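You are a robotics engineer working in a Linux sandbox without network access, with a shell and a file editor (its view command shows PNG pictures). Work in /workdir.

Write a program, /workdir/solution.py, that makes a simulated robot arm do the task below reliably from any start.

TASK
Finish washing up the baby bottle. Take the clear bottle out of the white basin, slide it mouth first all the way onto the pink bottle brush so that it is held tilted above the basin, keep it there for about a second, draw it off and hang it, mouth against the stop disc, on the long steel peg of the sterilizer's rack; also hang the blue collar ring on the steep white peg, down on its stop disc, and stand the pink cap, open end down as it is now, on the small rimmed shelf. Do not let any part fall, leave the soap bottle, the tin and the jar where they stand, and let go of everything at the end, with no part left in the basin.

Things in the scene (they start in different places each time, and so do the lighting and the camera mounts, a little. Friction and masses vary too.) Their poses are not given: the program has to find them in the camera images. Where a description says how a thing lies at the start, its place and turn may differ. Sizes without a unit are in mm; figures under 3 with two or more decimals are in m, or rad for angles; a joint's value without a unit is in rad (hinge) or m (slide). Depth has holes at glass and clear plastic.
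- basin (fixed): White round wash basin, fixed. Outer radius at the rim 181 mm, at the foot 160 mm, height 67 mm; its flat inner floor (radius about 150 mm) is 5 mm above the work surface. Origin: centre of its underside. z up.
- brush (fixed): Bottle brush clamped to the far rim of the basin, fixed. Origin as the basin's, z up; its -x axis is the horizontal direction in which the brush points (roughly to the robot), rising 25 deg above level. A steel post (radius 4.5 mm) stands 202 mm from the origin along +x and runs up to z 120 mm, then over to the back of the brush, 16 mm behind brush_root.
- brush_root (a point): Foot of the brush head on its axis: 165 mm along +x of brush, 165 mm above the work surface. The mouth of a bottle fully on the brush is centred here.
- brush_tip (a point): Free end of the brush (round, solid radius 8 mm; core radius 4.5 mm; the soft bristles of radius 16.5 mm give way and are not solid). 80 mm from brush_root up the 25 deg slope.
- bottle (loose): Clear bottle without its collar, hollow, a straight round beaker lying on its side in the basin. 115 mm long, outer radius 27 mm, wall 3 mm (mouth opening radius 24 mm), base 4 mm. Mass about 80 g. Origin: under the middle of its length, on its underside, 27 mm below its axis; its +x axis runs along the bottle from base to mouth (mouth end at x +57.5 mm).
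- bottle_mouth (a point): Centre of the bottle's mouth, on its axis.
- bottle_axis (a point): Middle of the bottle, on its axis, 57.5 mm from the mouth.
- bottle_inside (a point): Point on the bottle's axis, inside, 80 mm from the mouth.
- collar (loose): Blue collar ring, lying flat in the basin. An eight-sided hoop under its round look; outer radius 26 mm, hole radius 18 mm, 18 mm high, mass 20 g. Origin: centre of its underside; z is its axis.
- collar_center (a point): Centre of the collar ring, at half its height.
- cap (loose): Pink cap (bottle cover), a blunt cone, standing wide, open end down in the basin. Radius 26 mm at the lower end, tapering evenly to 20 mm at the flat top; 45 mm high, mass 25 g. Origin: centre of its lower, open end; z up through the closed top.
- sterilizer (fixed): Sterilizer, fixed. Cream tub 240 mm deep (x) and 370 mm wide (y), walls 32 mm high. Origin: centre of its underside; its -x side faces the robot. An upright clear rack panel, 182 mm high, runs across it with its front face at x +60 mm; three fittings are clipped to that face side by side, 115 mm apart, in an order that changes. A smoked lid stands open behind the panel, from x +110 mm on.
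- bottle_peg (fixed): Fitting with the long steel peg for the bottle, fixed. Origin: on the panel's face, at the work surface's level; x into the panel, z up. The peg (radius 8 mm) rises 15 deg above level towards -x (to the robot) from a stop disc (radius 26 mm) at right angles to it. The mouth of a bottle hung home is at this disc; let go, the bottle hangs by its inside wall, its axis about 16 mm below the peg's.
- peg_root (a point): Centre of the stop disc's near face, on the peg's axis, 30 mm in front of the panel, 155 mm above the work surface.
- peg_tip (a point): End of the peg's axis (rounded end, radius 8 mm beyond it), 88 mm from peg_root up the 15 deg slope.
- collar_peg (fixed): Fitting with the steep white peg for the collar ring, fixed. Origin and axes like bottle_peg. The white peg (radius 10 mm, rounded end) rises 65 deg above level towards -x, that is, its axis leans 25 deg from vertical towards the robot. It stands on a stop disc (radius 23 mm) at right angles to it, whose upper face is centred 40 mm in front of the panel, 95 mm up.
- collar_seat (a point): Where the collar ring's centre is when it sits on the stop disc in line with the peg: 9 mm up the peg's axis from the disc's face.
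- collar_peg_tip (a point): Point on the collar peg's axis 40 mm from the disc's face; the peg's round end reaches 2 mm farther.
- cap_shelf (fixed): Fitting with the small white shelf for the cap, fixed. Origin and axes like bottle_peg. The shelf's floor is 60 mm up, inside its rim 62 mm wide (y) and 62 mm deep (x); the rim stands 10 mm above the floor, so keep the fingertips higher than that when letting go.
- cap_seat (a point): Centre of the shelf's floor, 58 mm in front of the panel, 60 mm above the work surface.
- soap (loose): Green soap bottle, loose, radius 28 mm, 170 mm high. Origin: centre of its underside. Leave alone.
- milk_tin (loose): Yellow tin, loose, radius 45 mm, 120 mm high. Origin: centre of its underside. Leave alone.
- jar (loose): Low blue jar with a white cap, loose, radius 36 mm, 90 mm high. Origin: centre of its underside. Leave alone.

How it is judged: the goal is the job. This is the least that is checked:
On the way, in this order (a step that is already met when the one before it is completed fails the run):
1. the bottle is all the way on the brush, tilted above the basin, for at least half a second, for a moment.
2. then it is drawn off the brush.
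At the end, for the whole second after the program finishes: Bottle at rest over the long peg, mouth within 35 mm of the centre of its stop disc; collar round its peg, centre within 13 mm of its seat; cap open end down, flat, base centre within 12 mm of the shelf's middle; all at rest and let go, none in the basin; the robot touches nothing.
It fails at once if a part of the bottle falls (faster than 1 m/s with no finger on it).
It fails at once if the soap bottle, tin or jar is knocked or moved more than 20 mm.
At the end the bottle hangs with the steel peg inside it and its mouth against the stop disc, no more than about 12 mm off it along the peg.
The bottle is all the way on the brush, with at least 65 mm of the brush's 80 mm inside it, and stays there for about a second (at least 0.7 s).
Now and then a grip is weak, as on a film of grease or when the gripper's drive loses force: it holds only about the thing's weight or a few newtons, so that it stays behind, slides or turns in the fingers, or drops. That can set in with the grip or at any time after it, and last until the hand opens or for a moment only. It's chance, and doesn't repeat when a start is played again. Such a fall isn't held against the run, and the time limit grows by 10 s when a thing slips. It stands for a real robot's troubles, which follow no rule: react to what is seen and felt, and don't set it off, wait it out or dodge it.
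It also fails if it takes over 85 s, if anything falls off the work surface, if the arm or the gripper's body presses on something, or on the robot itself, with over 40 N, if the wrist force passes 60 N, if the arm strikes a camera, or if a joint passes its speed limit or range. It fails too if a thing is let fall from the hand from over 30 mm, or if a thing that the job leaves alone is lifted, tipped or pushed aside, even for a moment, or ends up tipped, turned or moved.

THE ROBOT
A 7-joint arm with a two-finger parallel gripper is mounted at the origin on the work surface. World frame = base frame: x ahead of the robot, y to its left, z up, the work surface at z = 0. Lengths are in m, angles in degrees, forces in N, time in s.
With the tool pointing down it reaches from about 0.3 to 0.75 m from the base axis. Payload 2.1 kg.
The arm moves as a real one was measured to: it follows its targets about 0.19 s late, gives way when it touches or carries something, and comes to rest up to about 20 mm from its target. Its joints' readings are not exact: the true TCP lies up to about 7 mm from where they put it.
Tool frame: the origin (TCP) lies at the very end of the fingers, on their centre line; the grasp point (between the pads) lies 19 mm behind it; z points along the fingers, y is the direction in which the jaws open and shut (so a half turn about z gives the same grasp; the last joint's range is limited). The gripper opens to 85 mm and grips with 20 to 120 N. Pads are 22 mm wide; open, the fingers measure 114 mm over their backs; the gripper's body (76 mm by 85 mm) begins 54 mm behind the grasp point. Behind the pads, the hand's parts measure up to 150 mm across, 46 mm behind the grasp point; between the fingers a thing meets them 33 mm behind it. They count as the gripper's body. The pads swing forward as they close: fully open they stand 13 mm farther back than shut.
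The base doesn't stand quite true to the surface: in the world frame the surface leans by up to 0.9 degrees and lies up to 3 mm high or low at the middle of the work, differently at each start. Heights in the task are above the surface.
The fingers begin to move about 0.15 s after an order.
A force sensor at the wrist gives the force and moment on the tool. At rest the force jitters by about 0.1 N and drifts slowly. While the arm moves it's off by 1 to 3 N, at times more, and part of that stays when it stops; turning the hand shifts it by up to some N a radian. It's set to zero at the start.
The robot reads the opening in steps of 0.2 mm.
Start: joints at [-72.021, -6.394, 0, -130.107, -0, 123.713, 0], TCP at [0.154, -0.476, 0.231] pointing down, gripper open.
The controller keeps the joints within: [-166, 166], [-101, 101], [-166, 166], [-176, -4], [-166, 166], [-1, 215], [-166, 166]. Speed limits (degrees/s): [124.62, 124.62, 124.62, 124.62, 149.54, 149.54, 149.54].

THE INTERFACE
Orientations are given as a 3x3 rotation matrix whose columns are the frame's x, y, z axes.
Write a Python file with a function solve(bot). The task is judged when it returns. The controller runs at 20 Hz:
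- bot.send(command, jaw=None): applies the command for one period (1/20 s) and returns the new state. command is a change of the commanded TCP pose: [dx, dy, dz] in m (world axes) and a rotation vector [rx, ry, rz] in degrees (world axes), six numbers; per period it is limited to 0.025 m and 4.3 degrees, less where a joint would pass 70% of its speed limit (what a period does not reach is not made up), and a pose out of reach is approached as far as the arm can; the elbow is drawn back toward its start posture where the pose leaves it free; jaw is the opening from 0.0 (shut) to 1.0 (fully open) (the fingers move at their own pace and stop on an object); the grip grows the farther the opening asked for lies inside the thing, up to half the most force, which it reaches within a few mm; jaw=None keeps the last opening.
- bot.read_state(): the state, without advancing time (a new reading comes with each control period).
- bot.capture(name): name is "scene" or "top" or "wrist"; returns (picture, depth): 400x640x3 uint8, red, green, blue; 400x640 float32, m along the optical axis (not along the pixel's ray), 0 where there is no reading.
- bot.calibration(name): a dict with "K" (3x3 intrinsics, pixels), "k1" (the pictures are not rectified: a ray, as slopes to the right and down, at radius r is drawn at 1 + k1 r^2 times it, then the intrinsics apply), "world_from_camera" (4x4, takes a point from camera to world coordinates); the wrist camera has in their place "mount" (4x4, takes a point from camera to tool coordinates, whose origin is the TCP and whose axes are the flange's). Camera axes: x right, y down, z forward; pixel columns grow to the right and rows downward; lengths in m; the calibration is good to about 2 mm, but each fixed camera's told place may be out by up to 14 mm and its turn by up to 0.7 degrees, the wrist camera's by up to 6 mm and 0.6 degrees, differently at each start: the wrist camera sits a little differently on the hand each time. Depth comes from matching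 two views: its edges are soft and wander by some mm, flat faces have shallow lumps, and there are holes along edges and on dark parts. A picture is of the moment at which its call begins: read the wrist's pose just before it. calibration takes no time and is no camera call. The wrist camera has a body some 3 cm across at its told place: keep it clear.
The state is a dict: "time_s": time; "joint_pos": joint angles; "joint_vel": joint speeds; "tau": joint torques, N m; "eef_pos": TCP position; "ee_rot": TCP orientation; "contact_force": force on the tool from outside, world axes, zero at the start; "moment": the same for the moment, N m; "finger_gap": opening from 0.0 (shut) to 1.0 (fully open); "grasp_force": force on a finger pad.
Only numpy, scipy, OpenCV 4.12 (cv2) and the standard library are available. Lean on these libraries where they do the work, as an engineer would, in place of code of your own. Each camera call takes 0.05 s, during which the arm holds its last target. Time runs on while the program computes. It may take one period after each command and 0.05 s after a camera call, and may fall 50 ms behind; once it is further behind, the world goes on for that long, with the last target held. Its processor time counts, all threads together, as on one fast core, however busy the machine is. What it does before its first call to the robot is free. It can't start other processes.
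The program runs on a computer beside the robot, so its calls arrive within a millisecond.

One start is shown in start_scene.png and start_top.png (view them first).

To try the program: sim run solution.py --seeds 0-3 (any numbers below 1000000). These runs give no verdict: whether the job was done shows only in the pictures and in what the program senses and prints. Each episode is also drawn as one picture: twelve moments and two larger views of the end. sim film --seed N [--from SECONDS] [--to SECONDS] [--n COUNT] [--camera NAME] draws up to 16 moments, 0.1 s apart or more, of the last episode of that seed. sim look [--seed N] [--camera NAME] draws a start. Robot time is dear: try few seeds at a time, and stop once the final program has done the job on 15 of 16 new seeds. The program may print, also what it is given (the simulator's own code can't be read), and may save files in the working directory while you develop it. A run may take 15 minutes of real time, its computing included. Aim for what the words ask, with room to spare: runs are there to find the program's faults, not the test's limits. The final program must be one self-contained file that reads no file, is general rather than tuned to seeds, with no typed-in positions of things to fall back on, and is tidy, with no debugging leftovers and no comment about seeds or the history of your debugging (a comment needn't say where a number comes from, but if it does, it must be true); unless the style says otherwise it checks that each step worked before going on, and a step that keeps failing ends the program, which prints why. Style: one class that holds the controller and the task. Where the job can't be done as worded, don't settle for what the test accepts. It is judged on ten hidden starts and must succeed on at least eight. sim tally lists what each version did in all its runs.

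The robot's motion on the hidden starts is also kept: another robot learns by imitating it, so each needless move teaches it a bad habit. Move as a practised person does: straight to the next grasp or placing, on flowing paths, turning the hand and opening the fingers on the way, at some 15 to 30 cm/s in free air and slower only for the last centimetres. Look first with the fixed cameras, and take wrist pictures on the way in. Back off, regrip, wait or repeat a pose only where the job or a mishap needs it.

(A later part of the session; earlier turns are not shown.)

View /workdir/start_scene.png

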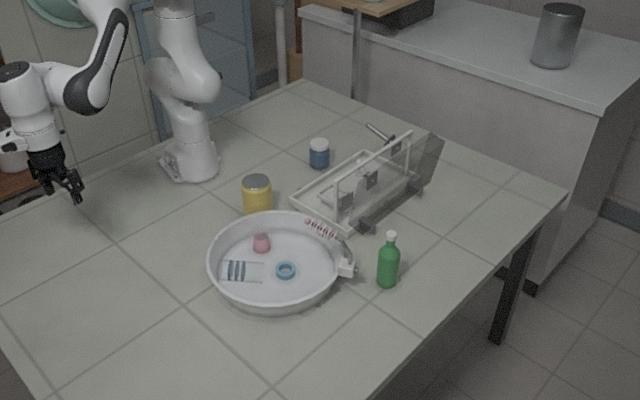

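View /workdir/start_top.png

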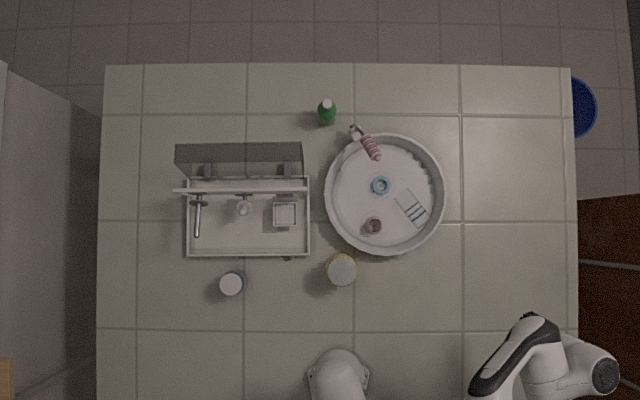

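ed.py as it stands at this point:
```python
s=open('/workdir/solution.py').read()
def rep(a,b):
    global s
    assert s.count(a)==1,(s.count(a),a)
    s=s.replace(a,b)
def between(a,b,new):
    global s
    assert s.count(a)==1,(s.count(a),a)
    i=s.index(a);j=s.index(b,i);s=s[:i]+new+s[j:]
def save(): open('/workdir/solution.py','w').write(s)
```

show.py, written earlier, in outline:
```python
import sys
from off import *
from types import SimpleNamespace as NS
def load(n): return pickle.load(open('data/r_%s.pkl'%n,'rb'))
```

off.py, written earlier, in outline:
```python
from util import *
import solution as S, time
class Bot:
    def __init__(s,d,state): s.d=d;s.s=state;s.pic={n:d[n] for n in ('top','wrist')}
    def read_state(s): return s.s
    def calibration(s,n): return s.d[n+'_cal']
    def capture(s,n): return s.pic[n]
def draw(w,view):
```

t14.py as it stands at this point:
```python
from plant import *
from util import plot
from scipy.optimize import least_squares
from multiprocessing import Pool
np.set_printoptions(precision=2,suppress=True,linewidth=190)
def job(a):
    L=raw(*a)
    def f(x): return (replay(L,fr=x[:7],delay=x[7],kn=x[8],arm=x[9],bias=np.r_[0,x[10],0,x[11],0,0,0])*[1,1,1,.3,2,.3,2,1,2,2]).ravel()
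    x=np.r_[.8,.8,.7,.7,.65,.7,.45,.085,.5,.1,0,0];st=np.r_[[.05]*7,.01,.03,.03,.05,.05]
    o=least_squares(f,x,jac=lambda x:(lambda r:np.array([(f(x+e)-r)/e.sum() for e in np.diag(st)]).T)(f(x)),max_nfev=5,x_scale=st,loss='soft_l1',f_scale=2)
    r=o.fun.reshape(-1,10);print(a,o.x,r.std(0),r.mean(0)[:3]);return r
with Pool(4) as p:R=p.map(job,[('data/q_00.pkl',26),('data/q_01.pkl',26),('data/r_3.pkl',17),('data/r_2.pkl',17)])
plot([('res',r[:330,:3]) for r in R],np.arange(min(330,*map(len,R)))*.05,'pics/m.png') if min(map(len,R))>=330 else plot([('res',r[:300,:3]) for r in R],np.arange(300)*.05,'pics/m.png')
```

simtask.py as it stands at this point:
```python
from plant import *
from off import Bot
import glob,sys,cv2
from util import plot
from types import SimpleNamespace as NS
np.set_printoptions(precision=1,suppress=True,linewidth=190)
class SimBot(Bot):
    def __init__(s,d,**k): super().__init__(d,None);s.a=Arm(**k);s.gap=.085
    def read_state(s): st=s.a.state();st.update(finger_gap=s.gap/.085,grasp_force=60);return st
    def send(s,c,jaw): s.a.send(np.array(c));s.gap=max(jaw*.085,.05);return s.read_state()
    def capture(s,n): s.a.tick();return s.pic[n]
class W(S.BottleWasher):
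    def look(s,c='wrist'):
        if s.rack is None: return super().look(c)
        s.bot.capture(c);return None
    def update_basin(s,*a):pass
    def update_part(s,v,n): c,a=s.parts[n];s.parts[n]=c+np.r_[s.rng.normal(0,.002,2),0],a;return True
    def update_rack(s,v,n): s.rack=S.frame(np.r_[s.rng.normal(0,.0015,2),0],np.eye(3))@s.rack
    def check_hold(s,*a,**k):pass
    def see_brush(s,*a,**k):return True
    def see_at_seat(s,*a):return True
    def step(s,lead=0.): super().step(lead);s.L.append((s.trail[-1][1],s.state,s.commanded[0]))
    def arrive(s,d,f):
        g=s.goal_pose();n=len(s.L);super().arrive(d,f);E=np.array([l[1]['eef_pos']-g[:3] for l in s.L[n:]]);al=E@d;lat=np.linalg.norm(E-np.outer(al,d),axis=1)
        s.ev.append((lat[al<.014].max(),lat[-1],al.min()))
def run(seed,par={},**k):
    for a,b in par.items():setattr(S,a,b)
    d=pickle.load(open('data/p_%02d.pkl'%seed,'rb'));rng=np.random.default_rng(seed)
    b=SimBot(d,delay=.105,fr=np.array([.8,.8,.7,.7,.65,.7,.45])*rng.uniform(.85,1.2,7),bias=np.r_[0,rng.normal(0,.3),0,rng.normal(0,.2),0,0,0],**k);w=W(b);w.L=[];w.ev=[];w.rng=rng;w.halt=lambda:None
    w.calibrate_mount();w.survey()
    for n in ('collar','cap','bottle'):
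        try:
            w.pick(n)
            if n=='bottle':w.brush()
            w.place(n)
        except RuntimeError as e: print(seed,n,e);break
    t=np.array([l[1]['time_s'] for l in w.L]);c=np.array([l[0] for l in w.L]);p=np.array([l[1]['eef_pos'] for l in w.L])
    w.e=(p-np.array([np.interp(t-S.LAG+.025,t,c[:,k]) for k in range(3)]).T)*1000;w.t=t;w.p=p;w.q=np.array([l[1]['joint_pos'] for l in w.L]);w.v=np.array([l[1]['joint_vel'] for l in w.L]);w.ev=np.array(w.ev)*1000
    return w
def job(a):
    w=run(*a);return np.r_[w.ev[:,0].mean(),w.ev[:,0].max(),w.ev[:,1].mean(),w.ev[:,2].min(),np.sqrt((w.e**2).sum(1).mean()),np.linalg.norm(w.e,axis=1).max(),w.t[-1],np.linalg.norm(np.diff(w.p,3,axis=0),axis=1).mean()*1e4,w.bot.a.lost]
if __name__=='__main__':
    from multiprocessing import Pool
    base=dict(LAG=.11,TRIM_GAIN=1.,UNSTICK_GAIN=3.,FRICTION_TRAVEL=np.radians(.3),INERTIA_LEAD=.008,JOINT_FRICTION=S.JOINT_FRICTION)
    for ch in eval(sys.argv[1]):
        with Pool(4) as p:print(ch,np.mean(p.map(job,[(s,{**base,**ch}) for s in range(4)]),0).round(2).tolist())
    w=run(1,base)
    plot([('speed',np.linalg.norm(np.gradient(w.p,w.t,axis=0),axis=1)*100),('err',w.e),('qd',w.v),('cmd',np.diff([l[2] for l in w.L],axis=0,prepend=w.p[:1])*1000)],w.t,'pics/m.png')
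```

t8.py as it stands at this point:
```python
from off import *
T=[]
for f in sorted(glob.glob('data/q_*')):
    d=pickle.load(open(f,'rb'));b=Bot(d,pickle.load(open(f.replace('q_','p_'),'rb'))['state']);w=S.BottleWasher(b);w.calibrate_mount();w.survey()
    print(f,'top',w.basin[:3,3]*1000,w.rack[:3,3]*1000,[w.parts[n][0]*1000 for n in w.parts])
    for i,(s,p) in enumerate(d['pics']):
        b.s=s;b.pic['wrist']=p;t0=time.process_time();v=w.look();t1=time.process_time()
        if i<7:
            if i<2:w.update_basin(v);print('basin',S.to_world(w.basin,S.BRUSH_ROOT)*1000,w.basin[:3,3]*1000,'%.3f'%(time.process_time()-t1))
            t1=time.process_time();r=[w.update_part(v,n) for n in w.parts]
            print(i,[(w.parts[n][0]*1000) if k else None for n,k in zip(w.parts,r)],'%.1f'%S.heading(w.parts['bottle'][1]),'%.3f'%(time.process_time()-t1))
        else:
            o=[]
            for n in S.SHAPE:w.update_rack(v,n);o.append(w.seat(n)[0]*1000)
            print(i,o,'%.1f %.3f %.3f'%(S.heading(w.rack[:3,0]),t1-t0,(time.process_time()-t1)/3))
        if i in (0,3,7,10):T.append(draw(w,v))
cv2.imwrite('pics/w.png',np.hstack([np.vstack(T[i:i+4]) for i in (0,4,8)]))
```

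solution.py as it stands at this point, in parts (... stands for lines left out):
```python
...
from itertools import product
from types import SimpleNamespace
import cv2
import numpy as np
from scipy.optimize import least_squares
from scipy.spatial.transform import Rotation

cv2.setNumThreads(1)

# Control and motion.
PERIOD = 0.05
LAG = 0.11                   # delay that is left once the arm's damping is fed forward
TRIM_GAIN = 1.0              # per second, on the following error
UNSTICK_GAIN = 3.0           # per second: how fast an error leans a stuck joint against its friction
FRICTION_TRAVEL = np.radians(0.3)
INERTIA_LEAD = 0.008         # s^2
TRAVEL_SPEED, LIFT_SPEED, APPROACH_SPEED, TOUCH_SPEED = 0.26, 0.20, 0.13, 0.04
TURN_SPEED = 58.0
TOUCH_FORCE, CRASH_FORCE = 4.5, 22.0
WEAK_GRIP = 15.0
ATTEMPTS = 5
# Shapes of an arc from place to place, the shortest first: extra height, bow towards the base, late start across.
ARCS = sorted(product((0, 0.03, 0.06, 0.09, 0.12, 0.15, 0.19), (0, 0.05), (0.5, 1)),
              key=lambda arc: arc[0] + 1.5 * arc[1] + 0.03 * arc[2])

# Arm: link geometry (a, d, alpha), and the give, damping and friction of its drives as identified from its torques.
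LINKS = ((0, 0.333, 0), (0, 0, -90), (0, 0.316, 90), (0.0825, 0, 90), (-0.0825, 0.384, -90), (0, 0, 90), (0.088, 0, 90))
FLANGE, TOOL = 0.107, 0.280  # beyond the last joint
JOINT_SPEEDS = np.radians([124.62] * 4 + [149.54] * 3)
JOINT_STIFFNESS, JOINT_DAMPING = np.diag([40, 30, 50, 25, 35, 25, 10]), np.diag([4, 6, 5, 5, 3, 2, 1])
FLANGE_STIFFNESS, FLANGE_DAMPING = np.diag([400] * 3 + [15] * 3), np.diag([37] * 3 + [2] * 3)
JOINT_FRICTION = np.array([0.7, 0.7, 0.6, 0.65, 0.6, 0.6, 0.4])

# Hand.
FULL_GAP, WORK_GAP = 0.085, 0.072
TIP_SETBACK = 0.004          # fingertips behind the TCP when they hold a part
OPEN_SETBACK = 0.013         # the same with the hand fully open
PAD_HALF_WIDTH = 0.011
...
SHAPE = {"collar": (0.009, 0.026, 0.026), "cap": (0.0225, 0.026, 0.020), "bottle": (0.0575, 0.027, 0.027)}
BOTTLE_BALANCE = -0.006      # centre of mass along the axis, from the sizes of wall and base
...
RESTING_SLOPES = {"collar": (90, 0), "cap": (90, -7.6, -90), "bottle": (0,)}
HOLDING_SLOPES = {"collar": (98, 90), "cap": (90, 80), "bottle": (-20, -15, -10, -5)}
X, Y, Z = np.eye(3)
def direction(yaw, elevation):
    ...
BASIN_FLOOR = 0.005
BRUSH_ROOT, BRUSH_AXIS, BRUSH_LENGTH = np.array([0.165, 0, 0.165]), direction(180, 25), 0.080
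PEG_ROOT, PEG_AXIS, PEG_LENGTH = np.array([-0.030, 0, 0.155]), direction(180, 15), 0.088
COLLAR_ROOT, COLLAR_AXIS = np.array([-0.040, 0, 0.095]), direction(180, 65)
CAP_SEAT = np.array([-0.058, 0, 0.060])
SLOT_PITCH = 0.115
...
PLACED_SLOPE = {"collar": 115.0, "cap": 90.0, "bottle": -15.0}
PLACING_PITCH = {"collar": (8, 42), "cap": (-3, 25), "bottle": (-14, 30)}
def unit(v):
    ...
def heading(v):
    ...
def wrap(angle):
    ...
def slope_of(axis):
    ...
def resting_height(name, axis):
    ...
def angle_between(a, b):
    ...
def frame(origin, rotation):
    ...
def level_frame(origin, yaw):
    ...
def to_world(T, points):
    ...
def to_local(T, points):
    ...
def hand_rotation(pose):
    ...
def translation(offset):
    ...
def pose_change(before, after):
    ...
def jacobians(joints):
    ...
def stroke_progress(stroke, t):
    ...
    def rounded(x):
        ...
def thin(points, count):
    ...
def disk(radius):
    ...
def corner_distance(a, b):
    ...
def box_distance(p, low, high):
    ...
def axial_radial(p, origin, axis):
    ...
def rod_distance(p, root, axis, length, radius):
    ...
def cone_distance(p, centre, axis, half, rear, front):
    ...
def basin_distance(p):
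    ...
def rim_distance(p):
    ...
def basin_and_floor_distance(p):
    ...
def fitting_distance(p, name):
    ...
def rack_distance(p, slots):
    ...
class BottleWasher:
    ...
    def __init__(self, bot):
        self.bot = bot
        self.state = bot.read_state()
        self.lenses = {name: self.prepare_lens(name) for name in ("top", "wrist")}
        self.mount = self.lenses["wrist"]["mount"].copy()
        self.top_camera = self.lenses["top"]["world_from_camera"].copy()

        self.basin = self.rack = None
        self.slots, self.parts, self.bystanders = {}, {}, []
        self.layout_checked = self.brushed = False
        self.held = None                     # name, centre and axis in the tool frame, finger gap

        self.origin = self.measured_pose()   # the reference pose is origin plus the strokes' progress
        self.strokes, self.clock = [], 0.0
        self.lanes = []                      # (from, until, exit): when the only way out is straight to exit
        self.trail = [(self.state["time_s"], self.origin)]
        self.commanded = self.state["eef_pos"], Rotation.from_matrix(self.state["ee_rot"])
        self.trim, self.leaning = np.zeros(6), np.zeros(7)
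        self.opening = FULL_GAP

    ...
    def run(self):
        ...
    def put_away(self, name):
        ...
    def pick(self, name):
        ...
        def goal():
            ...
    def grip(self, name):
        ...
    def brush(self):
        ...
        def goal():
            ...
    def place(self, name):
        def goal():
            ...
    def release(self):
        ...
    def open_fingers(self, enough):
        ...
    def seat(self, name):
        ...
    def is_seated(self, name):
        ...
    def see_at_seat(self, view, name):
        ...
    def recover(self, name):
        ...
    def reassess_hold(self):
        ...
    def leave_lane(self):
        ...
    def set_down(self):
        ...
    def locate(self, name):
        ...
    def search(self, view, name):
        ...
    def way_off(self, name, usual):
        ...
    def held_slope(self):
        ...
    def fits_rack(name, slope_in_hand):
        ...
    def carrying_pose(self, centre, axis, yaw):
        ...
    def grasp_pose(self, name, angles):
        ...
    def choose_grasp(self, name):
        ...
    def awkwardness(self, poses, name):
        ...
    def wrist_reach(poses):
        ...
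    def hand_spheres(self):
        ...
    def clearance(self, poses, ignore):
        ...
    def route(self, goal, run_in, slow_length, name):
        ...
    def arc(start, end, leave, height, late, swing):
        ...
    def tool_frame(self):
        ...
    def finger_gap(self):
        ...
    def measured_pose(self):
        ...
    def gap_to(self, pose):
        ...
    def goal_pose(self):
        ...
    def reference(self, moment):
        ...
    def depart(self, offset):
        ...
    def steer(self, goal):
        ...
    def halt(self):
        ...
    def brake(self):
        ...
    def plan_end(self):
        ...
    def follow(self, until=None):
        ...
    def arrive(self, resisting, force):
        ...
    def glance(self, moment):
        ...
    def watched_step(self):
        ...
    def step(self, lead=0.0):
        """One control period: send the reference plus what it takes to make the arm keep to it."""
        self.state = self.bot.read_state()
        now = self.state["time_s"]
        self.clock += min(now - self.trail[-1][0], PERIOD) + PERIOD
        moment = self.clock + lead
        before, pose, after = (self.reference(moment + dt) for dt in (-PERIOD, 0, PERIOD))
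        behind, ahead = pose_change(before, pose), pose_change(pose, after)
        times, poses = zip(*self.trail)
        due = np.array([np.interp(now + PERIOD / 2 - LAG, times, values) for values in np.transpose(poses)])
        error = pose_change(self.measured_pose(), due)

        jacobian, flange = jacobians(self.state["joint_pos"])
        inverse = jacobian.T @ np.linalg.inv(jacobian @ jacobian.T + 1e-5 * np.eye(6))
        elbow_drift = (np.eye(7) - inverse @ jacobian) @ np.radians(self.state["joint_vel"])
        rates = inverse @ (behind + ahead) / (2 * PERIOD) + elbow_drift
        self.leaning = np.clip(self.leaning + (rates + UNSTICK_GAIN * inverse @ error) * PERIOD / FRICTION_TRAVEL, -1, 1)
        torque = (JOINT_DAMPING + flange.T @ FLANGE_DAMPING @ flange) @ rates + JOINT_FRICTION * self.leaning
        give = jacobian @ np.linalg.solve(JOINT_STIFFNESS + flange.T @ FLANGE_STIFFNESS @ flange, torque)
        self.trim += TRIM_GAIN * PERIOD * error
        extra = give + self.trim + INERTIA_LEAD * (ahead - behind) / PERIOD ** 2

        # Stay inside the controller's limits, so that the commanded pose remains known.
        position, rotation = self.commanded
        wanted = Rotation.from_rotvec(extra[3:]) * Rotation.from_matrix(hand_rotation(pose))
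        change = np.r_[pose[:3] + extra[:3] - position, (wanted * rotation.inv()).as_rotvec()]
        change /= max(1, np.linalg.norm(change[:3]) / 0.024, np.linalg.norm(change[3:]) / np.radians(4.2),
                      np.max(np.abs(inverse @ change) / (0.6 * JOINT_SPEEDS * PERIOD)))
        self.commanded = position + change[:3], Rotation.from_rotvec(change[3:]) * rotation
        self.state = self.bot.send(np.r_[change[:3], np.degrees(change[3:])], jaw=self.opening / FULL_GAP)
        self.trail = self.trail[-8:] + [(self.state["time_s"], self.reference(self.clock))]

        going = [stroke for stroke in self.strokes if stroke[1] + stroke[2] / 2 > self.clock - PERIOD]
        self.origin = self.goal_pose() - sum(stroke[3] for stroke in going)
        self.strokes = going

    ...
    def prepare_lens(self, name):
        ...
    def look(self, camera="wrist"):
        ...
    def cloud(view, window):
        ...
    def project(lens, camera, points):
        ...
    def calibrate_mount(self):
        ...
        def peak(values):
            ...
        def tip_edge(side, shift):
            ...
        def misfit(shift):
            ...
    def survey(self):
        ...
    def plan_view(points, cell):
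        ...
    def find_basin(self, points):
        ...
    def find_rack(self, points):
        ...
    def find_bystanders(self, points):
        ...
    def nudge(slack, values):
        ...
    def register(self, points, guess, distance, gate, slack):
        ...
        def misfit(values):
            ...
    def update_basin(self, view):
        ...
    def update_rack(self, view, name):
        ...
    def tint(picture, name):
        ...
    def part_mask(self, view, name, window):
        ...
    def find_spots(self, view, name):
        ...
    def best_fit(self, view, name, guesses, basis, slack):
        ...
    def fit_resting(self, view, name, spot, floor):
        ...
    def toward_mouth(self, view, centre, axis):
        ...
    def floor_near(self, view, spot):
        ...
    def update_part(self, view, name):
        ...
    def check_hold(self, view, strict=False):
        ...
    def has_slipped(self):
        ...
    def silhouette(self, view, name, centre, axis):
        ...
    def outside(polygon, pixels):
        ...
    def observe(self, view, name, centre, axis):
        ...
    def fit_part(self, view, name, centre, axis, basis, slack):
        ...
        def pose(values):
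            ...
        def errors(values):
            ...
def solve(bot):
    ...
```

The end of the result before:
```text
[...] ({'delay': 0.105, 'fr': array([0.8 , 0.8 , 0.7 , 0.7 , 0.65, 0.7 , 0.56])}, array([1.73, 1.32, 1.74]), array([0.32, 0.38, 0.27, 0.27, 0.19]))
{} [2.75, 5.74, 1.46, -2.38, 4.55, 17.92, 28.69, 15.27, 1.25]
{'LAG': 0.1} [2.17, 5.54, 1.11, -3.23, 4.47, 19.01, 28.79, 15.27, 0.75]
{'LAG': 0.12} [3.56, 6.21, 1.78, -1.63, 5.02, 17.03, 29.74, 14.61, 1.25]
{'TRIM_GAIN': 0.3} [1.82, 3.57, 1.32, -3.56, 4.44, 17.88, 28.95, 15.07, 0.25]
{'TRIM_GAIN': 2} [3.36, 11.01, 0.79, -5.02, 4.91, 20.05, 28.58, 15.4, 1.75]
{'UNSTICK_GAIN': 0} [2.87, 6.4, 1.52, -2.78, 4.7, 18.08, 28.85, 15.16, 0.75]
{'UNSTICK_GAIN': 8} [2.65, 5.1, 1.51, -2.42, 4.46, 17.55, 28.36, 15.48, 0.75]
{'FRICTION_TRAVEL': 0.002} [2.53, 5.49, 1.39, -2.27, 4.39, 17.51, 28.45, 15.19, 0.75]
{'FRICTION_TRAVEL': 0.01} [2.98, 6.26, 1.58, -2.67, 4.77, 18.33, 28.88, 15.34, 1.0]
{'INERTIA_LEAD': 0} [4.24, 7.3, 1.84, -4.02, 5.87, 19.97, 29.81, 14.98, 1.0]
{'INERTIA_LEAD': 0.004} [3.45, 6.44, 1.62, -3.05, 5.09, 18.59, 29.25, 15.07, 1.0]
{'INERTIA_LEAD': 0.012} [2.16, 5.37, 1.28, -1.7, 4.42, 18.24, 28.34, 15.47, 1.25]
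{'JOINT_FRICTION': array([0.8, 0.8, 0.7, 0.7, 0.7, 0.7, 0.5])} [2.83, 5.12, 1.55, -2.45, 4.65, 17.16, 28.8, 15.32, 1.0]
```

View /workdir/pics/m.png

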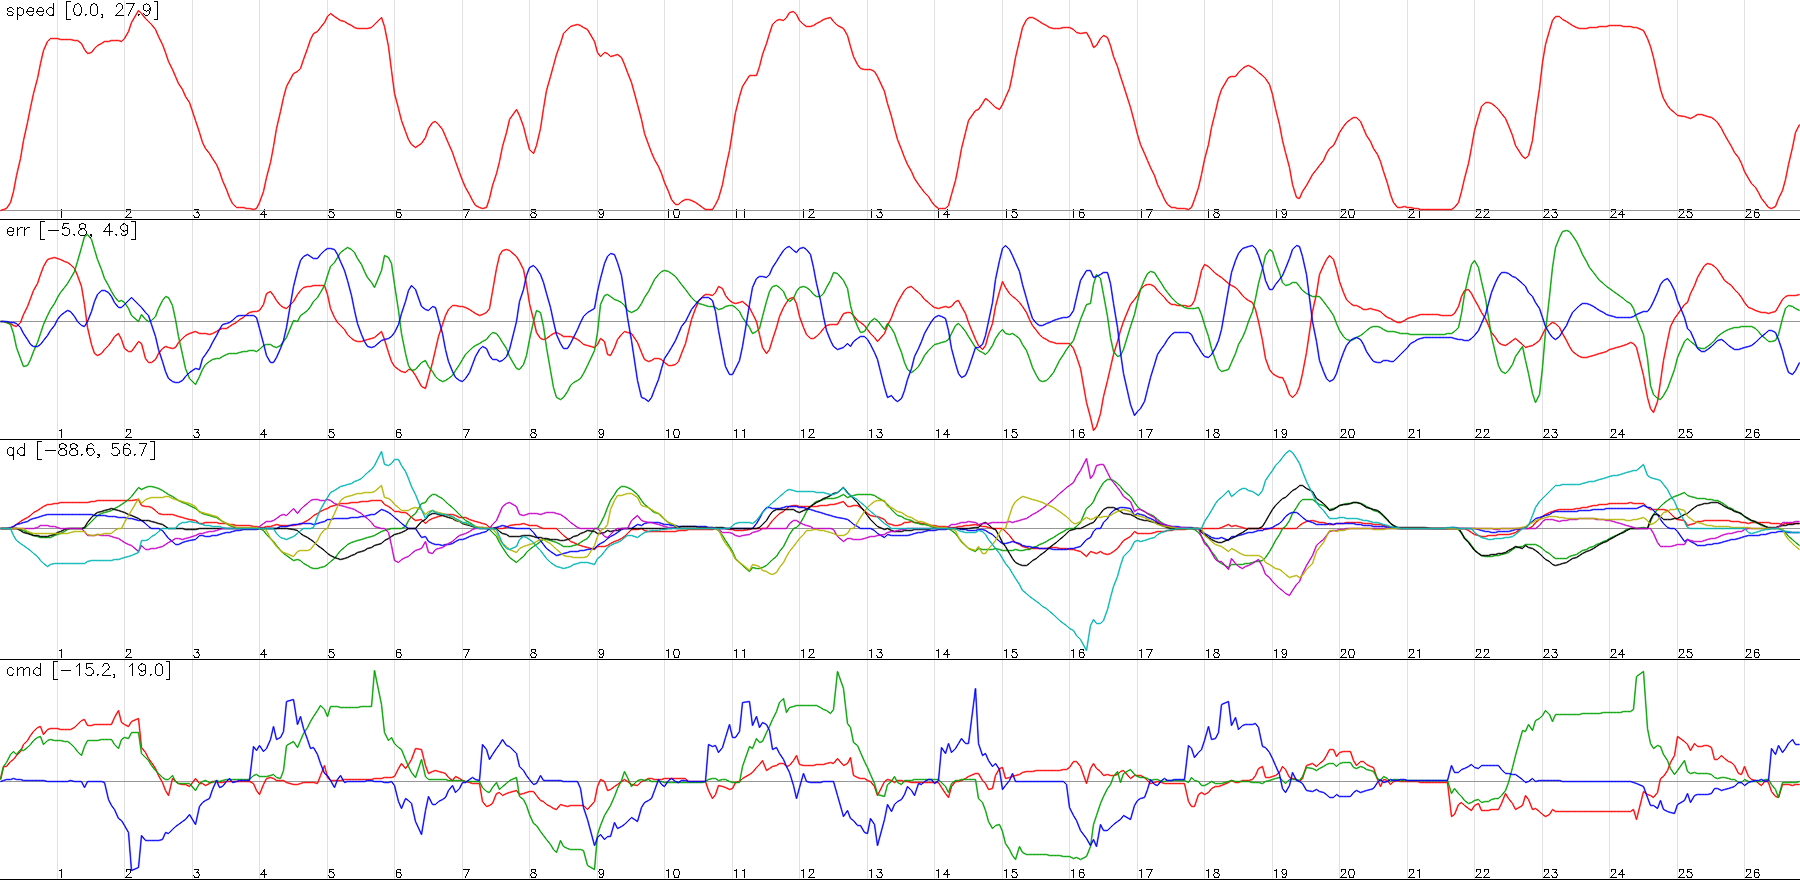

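```bash
cd /workdir; export OMP_NUM_THREADS=1 OPENBLAS_NUM_THREADS=1; sed -i "s/delay=x\[7\],kn=x\[8\],arm=x\[9\]/delay=.115,kn=x[8],arm=abs(x[9])/; s/x=np.r_\[.8,.8,.7,.7,.65,.7,.45,.085,.5,.1,0,0\]/x=np.r_[1,1.1,.9,.9,.8,.85,.55,.085,1,.1,0,0]/; s/max_nfev=5/max_nfev=7/; s/'data\/r_2.pkl',17/'data\/r_1.pkl',21/" t14.py; python3 t14.py 2>/dev/null
```

```text
('data/r_3.pkl', 17) [ 0.86  1.07  0.39  0.95  0.64  0.81  0.46  0.33  1.01 -0.02  1.32 -0.69] [0.8  1.05 1.02 0.4  0.27 0.39 0.3  0.53 0.3  0.77] [-0.49  0.59  0.4 ]
('data/r_1.pkl', 21) [ 0.89  1.23  0.49  0.91  0.72  0.75  0.47 -0.34  1.08 -0.01  1.48 -0.74] [1.01 1.21 1.16 0.61 0.35 0.61 0.32 0.98 0.7  1.14] [-0.31  0.29  0.04]
('data/q_00.pkl', 26) [ 0.87  1.11  0.69  1.01  0.72  0.73  0.53  0.71  0.74  0.    1.34 -0.97] [0.56 0.49 0.64 0.22 0.18 0.22 0.16 0.15 0.12 0.35] [-0.23  0.08  0.07]
('data/q_01.pkl', 26) [ 0.87  1.13  0.57  1.02  0.73  0.73  0.5   1.22  0.75 -0.    1.5  -1.  ] [0.63 0.69 0.42 0.2  0.14 0.2  0.18 0.18 0.13 0.23] [-0.2   0.3   0.02]
```

```bash
cd /workdir; export OMP_NUM_THREADS=1 OPENBLAS_NUM_THREADS=1; python3 - <<'E'
from ed import *
rep('np.array([0.7, 0.7, 0.6, 0.65, 0.6, 0.6, 0.4])','np.array([0.8, 1.05, 0.55, 0.9, 0.68, 0.7, 0.46])')
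rep('''        self.clock += min(now - self.trail[-1][0], PERIOD) + PERIOD
        moment = self.clock + lead
        before, pose, after = (self.reference(moment + dt) for dt in (-PERIOD, 0, PERIOD))
''','''        jacobian, flange = jacobians(self.state["joint_pos"])
        inverse = jacobian.T @ np.linalg.inv(jacobian @ jacobian.T + 1e-5 * np.eye(6))
        coming = inverse @ pose_change(self.reference(self.clock + 0.05), self.reference(self.clock + 0.25)) / 0.2
        self.pace += 0.35 * (JOINT_SHARE / max(np.max(np.abs(coming) / JOINT_SPEEDS), JOINT_SHARE) - self.pace)
        self.clock += self.pace * (min(now - self.trail[-1][0], PERIOD) + PERIOD)
        before, pose, after = (self.reference(self.clock + self.pace * (lead + dt)) for dt in (-PERIOD, 0, PERIOD))
''')
rep('''
        jacobian, flange = jacobians(self.state["joint_pos"])
        inverse = jacobian.T @ np.linalg.inv(jacobian @ jacobian.T + 1e-5 * np.eye(6))
        elbow''','''
        elbow''')
rep('self.trim += TRIM_GAIN * PERIOD * error','self.trim += TRIM_GAIN * PERIOD * error / (1 + (np.linalg.norm(ahead[:3]) / PERIOD / TRIM_SPEED) ** 2)')
rep('UNSTICK_GAIN = 3.0 ','TRIM_SPEED = 0.1\nJOINT_SHARE = 0.42\nUNSTICK_GAIN = 3.0 ')
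rep('self.strokes, self.clock = [], 0.0','self.strokes, self.clock, self.pace = [], 0.0, 1.0')
save()
E
sed -i 's/delay=.105,fr=np.array(\[.8,.8,.7,.7,.65,.7,.45\])\*rng.uniform(.85,1.2,7),bias=np.r_\[0,rng.normal(0,.3),0,rng.normal(0,.2),0,0,0\]/delay=.115,arm=0.01,fr=np.array([.87,1.13,.6,1,.72,.75,.5])*rng.uniform(.88,1.15,7),bias=np.r_[0,1.4,0,-.9,0,0,0]/; s/base=dict(.*/base=dict(LAG=.11,TRIM_GAIN=1.,TRIM_SPEED=.1,UNSTICK_GAIN=6.,FRICTION_TRAVEL=.003,INERTIA_LEAD=.012,JOINT_SHARE=.42)/' simtask.py
python3 simtask.py "[{},dict(LAG=.1),dict(LAG=.12),dict(TRIM_GAIN=.5),dict(TRIM_GAIN=2),dict(TRIM_SPEED=.04),dict(TRIM_SPEED=.3),dict(UNSTICK_GAIN=2),dict(UNSTICK_GAIN=12),dict(FRICTION_TRAVEL=.0015),dict(FRICTION_TRAVEL=.006),dict(INERTIA_LEAD=.008),dict(INERTIA_LEAD=.016),dict(JOINT_SHARE=.35),dict(JOINT_SHARE=.5)]"
```

```text
{} [1.44, 2.88, 1.08, -2.08, 2.71, 6.83, 28.86, 14.99, 0.25]
{'LAG': 0.1} [1.43, 2.86, 1.01, -2.56, 2.78, 6.9, 29.05, 14.91, 0.25]
{'LAG': 0.12} [1.55, 2.92, 1.23, -1.6, 3.54, 7.87, 28.75, 15.04, 0.25]
{'TRIM_GAIN': 0.5} [1.52, 2.9, 1.18, -3.21, 2.81, 6.68, 29.26, 14.76, 0.25]
{'TRIM_GAIN': 2} [1.28, 2.67, 0.9, -0.46, 2.63, 7.33, 28.56, 15.13, 0.25]
{'TRIM_SPEED': 0.04} [1.52, 2.74, 1.08, -3.53, 2.9, 6.84, 29.12, 14.85, 0.25]
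{'TRIM_SPEED': 0.3} [1.27, 2.42, 1.0, -0.5, 2.5, 6.97, 28.62, 15.08, 0.25]
{'UNSTICK_GAIN': 2} [1.41, 2.76, 1.04, -2.11, 2.77, 7.03, 29.0, 14.85, 0.25]
{'UNSTICK_GAIN': 12} [1.49, 3.1, 1.13, -1.45, 2.69, 6.75, 28.79, 15.2, 0.25]
{'FRICTION_TRAVEL': 0.0015} [1.45, 2.83, 1.11, -2.02, 2.65, 6.71, 28.85, 14.91, 0.25]
{'FRICTION_TRAVEL': 0.006} [1.47, 3.04, 1.06, -2.08, 2.85, 7.29, 28.88, 15.18, 0.25]
{'INERTIA_LEAD': 0.008} [1.49, 2.85, 1.06, -2.64, 2.94, 7.3, 28.95, 14.82, 0.25]
{'INERTIA_LEAD': 0.016} [1.47, 2.96, 1.12, -1.47, 3.04, 6.96, 28.74, 15.39, 0.25]
{'JOINT_SHARE': 0.35} [1.47, 2.9, 1.09, -2.08, 2.68, 6.68, 29.19, 14.73, 0.0]
{'JOINT_SHARE': 0.5} [1.42, 2.88, 1.06, -2.08, 2.71, 7.21, 28.7, 15.15, 0.25]
```

```bash
cd /workdir; export OMP_NUM_THREADS=1 OPENBLAS_NUM_THREADS=1; python3 - <<'E'
from ed import *
rep(' / (1 + (np.linalg.norm(ahead[:3]) / PERIOD / TRIM_SPEED) ** 2)','')
between('LAG = 0.11','TRAVEL_SPEED, LIFT','''LAG = 0.105                  # delay that is left once the arm's damping is fed forward
TRIM_GAIN = 1.5              # 1/s, on the following error
UNSTICK_GAIN = 4.0           # 1/s: how fast an error leans a stuck joint against its friction
FRICTION_TRAVEL = 0.003      # rad of joint travel over which the friction feed-forward builds up
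INERTIA_LEAD = 0.012         # s^2, on the reference's acceleration
JOINT_SHARE = 0.40           # the plan's clock slows down where a joint would pass this share of its speed limit
''')
save()
E
cat > t17.py <<'E'
from show import *
T=[]
for n,i in ((3,12),(3,20),(3,21),(2,14),(2,15),(2,19)):
    d=load(n);w,v=restore(d,i);im=draw(w,v);name='cap' if n==3 else 'bottle'
    c,a=w.parts[name] if not w.held else (S.to_world(v.tool,w.held.centre),v.tool[:3,:3]@w.held.axis)
    o=w.observe(v,name,c,a)
    if n==2: im[v.depth==0]//=2
    for p in o[0]:cv2.circle(im,tuple(map(int,p)),2,(255,0,255),-1)
    T.append(im)
cv2.imwrite('pics/w.png',np.vstack([np.hstack(T[:3]),np.hstack(T[3:])]))
d=load(3)
for l in d['L']:
    if abs(l[1]['time_s']-21.4)<.3: print(l[1]['time_s'],l[0][:3]*1000,l[1]['eef_pos']*1000,l[1]['contact_force'])
w,v=restore(d,20);print(w.carrying_pose(*w.seat('cap')[:2],15)*1000,w.held)
E
python3 t17.py
```

View /workdir/pics/w.png

```text
21.1 [546.3 293.2  94.5] [542.1 291.1 122.5] [-1.2 -0.2  0.5]
21.15 [546.3 293.1  90.2] [541.7 290.9 117.8] [-0.9 -0.1  0.4]
21.2 [546.3 293.1  86.3] [541.4 290.8 112.2] [ 0.4  0.2 -0.1]
21.25 [546.3 293.1  82.7] [541.3 290.8 106.1] [-0.8  0.2 -0.5]
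21.3 [546.3 293.1  79.6] [541.4 290.8  99.9] [-0.7 -0.2 -0.9]
21.35 [546.3 293.1  77.2] [541.6 290.9  93.7] [-0.9  0.2 -1.3]
21.4 [546.3 293.1  75.2] [541.9 291.1  87.9] [-1.3  0.4  0.1]
21.45 [546.3 293.1  73.4] [542.4 291.2  82.7] [-1.2  0.5 -0.7]
21.5 [546.3 293.1  72. ] [543.3 291.6  79.1] [-1.3 -0.1  8. ]
21.55 [543.3 291.6  79.1] [544.1 291.9  77.9] [-1.3 -0.1 -0.1]
21.6 [543.3 291.6  79.1] [544.5 292.1  76.4] [-0.7  0.2 -0.1]
21.65 [543.3 291.6  79.1] [544.  291.8  75. ] [-0.8 -0.3 -1.3]
[  546.3   293.1    72.1 15000.   -301.      0. ] namespace(name='cap', centre=array([-0.,  0., -0.]), gap=0.044872833723653395, axis=array([-0., -0., -1.]), loose=np.False_, as_gripped=(array([-0., -0., -0.]), array([ 0., -0., -1.])))
```

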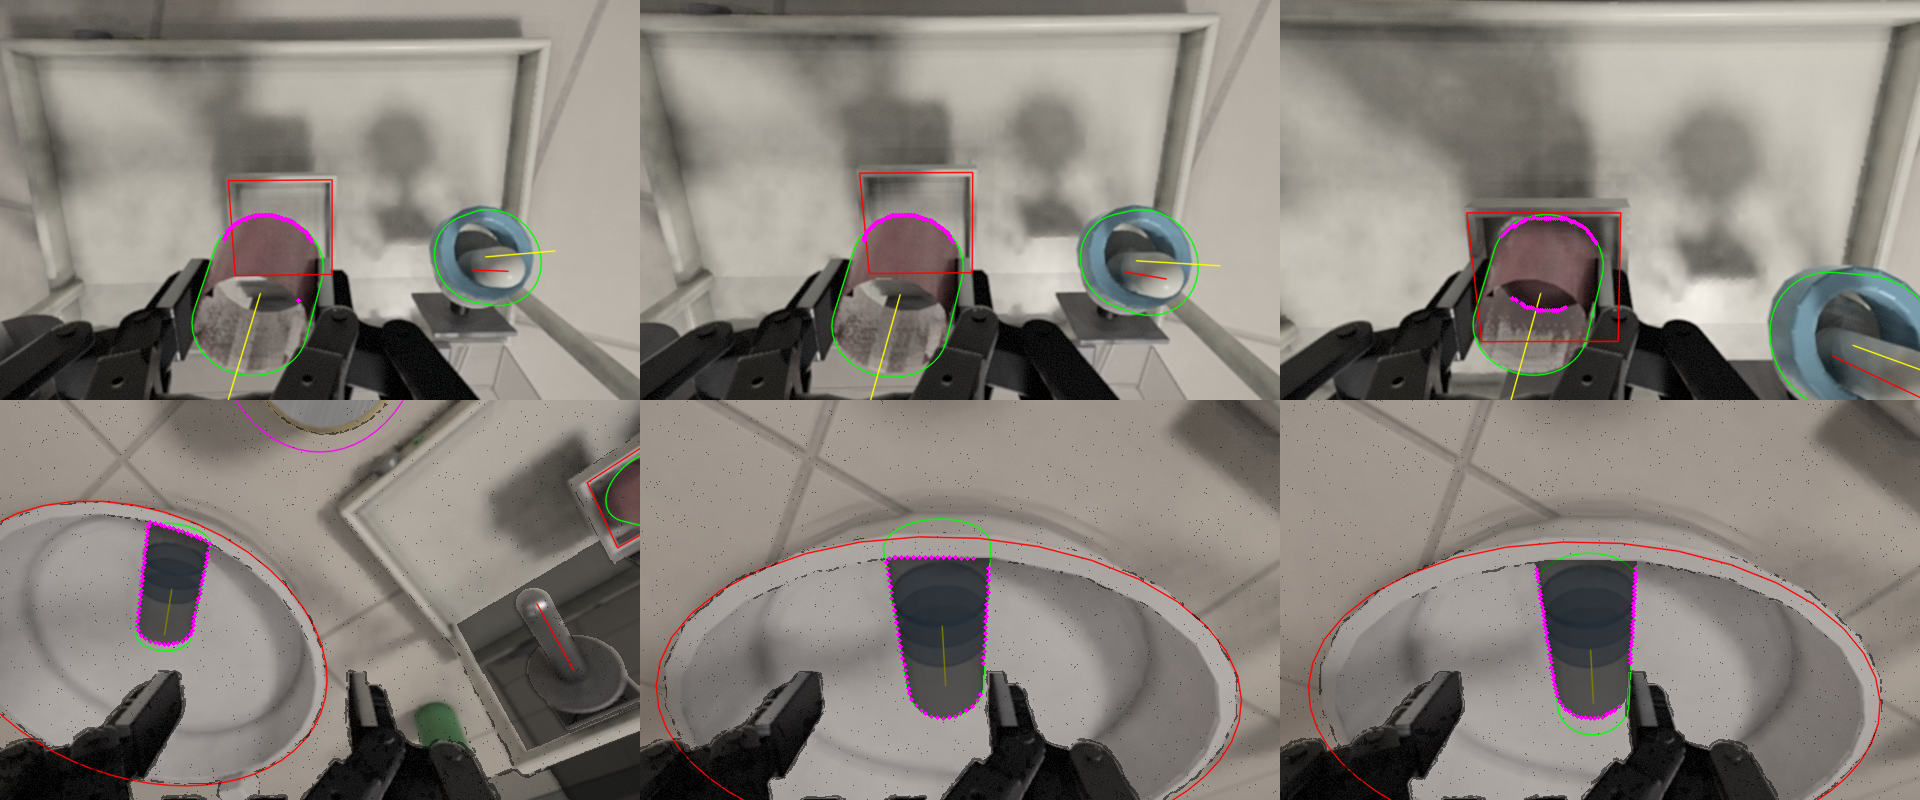

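```bash
cd /workdir; export OMP_NUM_THREADS=1 OPENBLAS_NUM_THREADS=1; cat > t18.py <<'E'
from off import *
from scipy.optimize import least_squares
from scipy.spatial.transform import Rotation as Rot
np.set_printoptions(precision=2,suppress=True,linewidth=170)
def normal(v,z):
    P=v.surface[abs(v.surface[:,2]-z)<.012][::10].astype(float);A=np.c_[P[:,:2]-P[:,:2].mean(0),np.ones(len(P))]
    c=least_squares(lambda c:A@c-P[:,2],[0,0,z],loss='cauchy',f_scale=.001).x
    return np.r_[-c[:2],1]
for f in sorted(glob.glob('data/q_*')):
    d=pickle.load(open(f,'rb'));s0=pickle.load(open(f.replace('q_','p_'),'rb'))['state'];b=Bot(d,s0);w=S.BottleWasher(b);w.calibrate_mount();w.survey()
    v=w.look();N=[(v.tool,normal(v,0))];O=[]
    for i,(s,p) in enumerate(d['pics']):
        b.s=s;b.pic['wrist']=p;v=w.look()
        if i<7:
            if i<2:w.update_basin(v)
            for k,n in enumerate(w.parts):
                if w.update_part(v,n):O.append((k,v.tool,w.parts[n][0]))
            m=np.linalg.norm(v.surface[:,:2]-w.basin[:2,3],axis=1)<.14;v.surface=v.surface[m];N.append((v.tool,normal(v,np.median(v.surface[:,2]))))
        else:
            for k,n in enumerate(S.SHAPE):w.update_rack(v,n);O.append((3+k,v.tool,w.seat(n)[0]))
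            L=S.to_local(w.rack,v.surface);v.surface=v.surface[(abs(L[:,0]+.09)<.07)&(abs(L[:,1])<.16)&(L[:,2]<.02)];N.append((v.tool,normal(v,np.median(v.surface[:,2]))))
    def rn(x): return np.concatenate([(T[:3,:3]@Rot.from_rotvec(x[:3],degrees=True).apply(T[:3,:3].T@n))[:2]*57.3-x[3:5] for T,n in N])
    o=least_squares(rn,np.zeros(5));print(f,'normals',o.x,o.fun.std());print(np.array([n[:2]*57.3 for T,n in N]).T)
    def rp(x):
        P=np.array([S.to_world(T,Rot.from_rotvec(x[:3],degrees=True).apply(S.to_local(T,p)+[0,0,.013])-[0,0,.013]+x[3:6]/1000) for k,T,p in O]);ks=np.array([o[0] for o in O])
        return np.r_[np.concatenate([(P[ks==k]-P[ks==k].mean(0)).ravel() for k in range(6)])*1000,x[3:6]*.2]
    o=least_squares(rp,np.zeros(6));print('  positions',o.x,o.fun.std(),rp(np.zeros(6)).std())
E
python3 t18.py
```

```text
data/q_00.pkl normals [ 0.8  -0.26 -0.72 -0.01 -0.11] 0.24301759104888138
[[ 0.98  0.39  0.13 -0.04 -0.15  0.42 -0.55 -0.2  -0.54 -0.64 -0.85 -0.88]
 [ 0.28  0.77  0.83  0.74  0.64  0.4   0.29  0.5   0.68  0.66  0.48  0.18]]
  positions [ 1.3   0.55  0.24  0.33  0.93 -1.74] 0.867117830166982 1.8055329629065293
data/q_01.pkl normals [ 0.43 -0.3  -1.    0.63  0.46] 0.23170996119531467
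[[ 1.34  0.79  0.59  0.52  0.5   0.7   0.45  0.46  0.15  0.07 -0.1  -0.19]
 [ 0.76  1.08  1.06  0.96  0.87  0.87  0.68  0.76  0.88  0.82  0.51  0.33]]
  positions [ 1.03  0.3   0.16  0.63  1.24 -3.77] 0.7707061421285152 1.3725137880763898
data/q_02.pkl normals [-0.02 -0.06 -0.92 -0.13 -0.14] 0.18298895159818532
[[ 0.13  0.04  0.01 -0.08 -0.09 -0.41  0.12 -0.17 -0.17 -0.42 -0.45 -0.59]
 [-0.18 -0.08 -0.07 -0.14 -0.26 -0.03 -0.06 -0.32 -0.08 -0.09 -0.21 -0.63]]
  positions [ 0.6   0.48 -0.32  0.79  1.06 -2.92] 0.7625433508588673 1.1493489129145602
```

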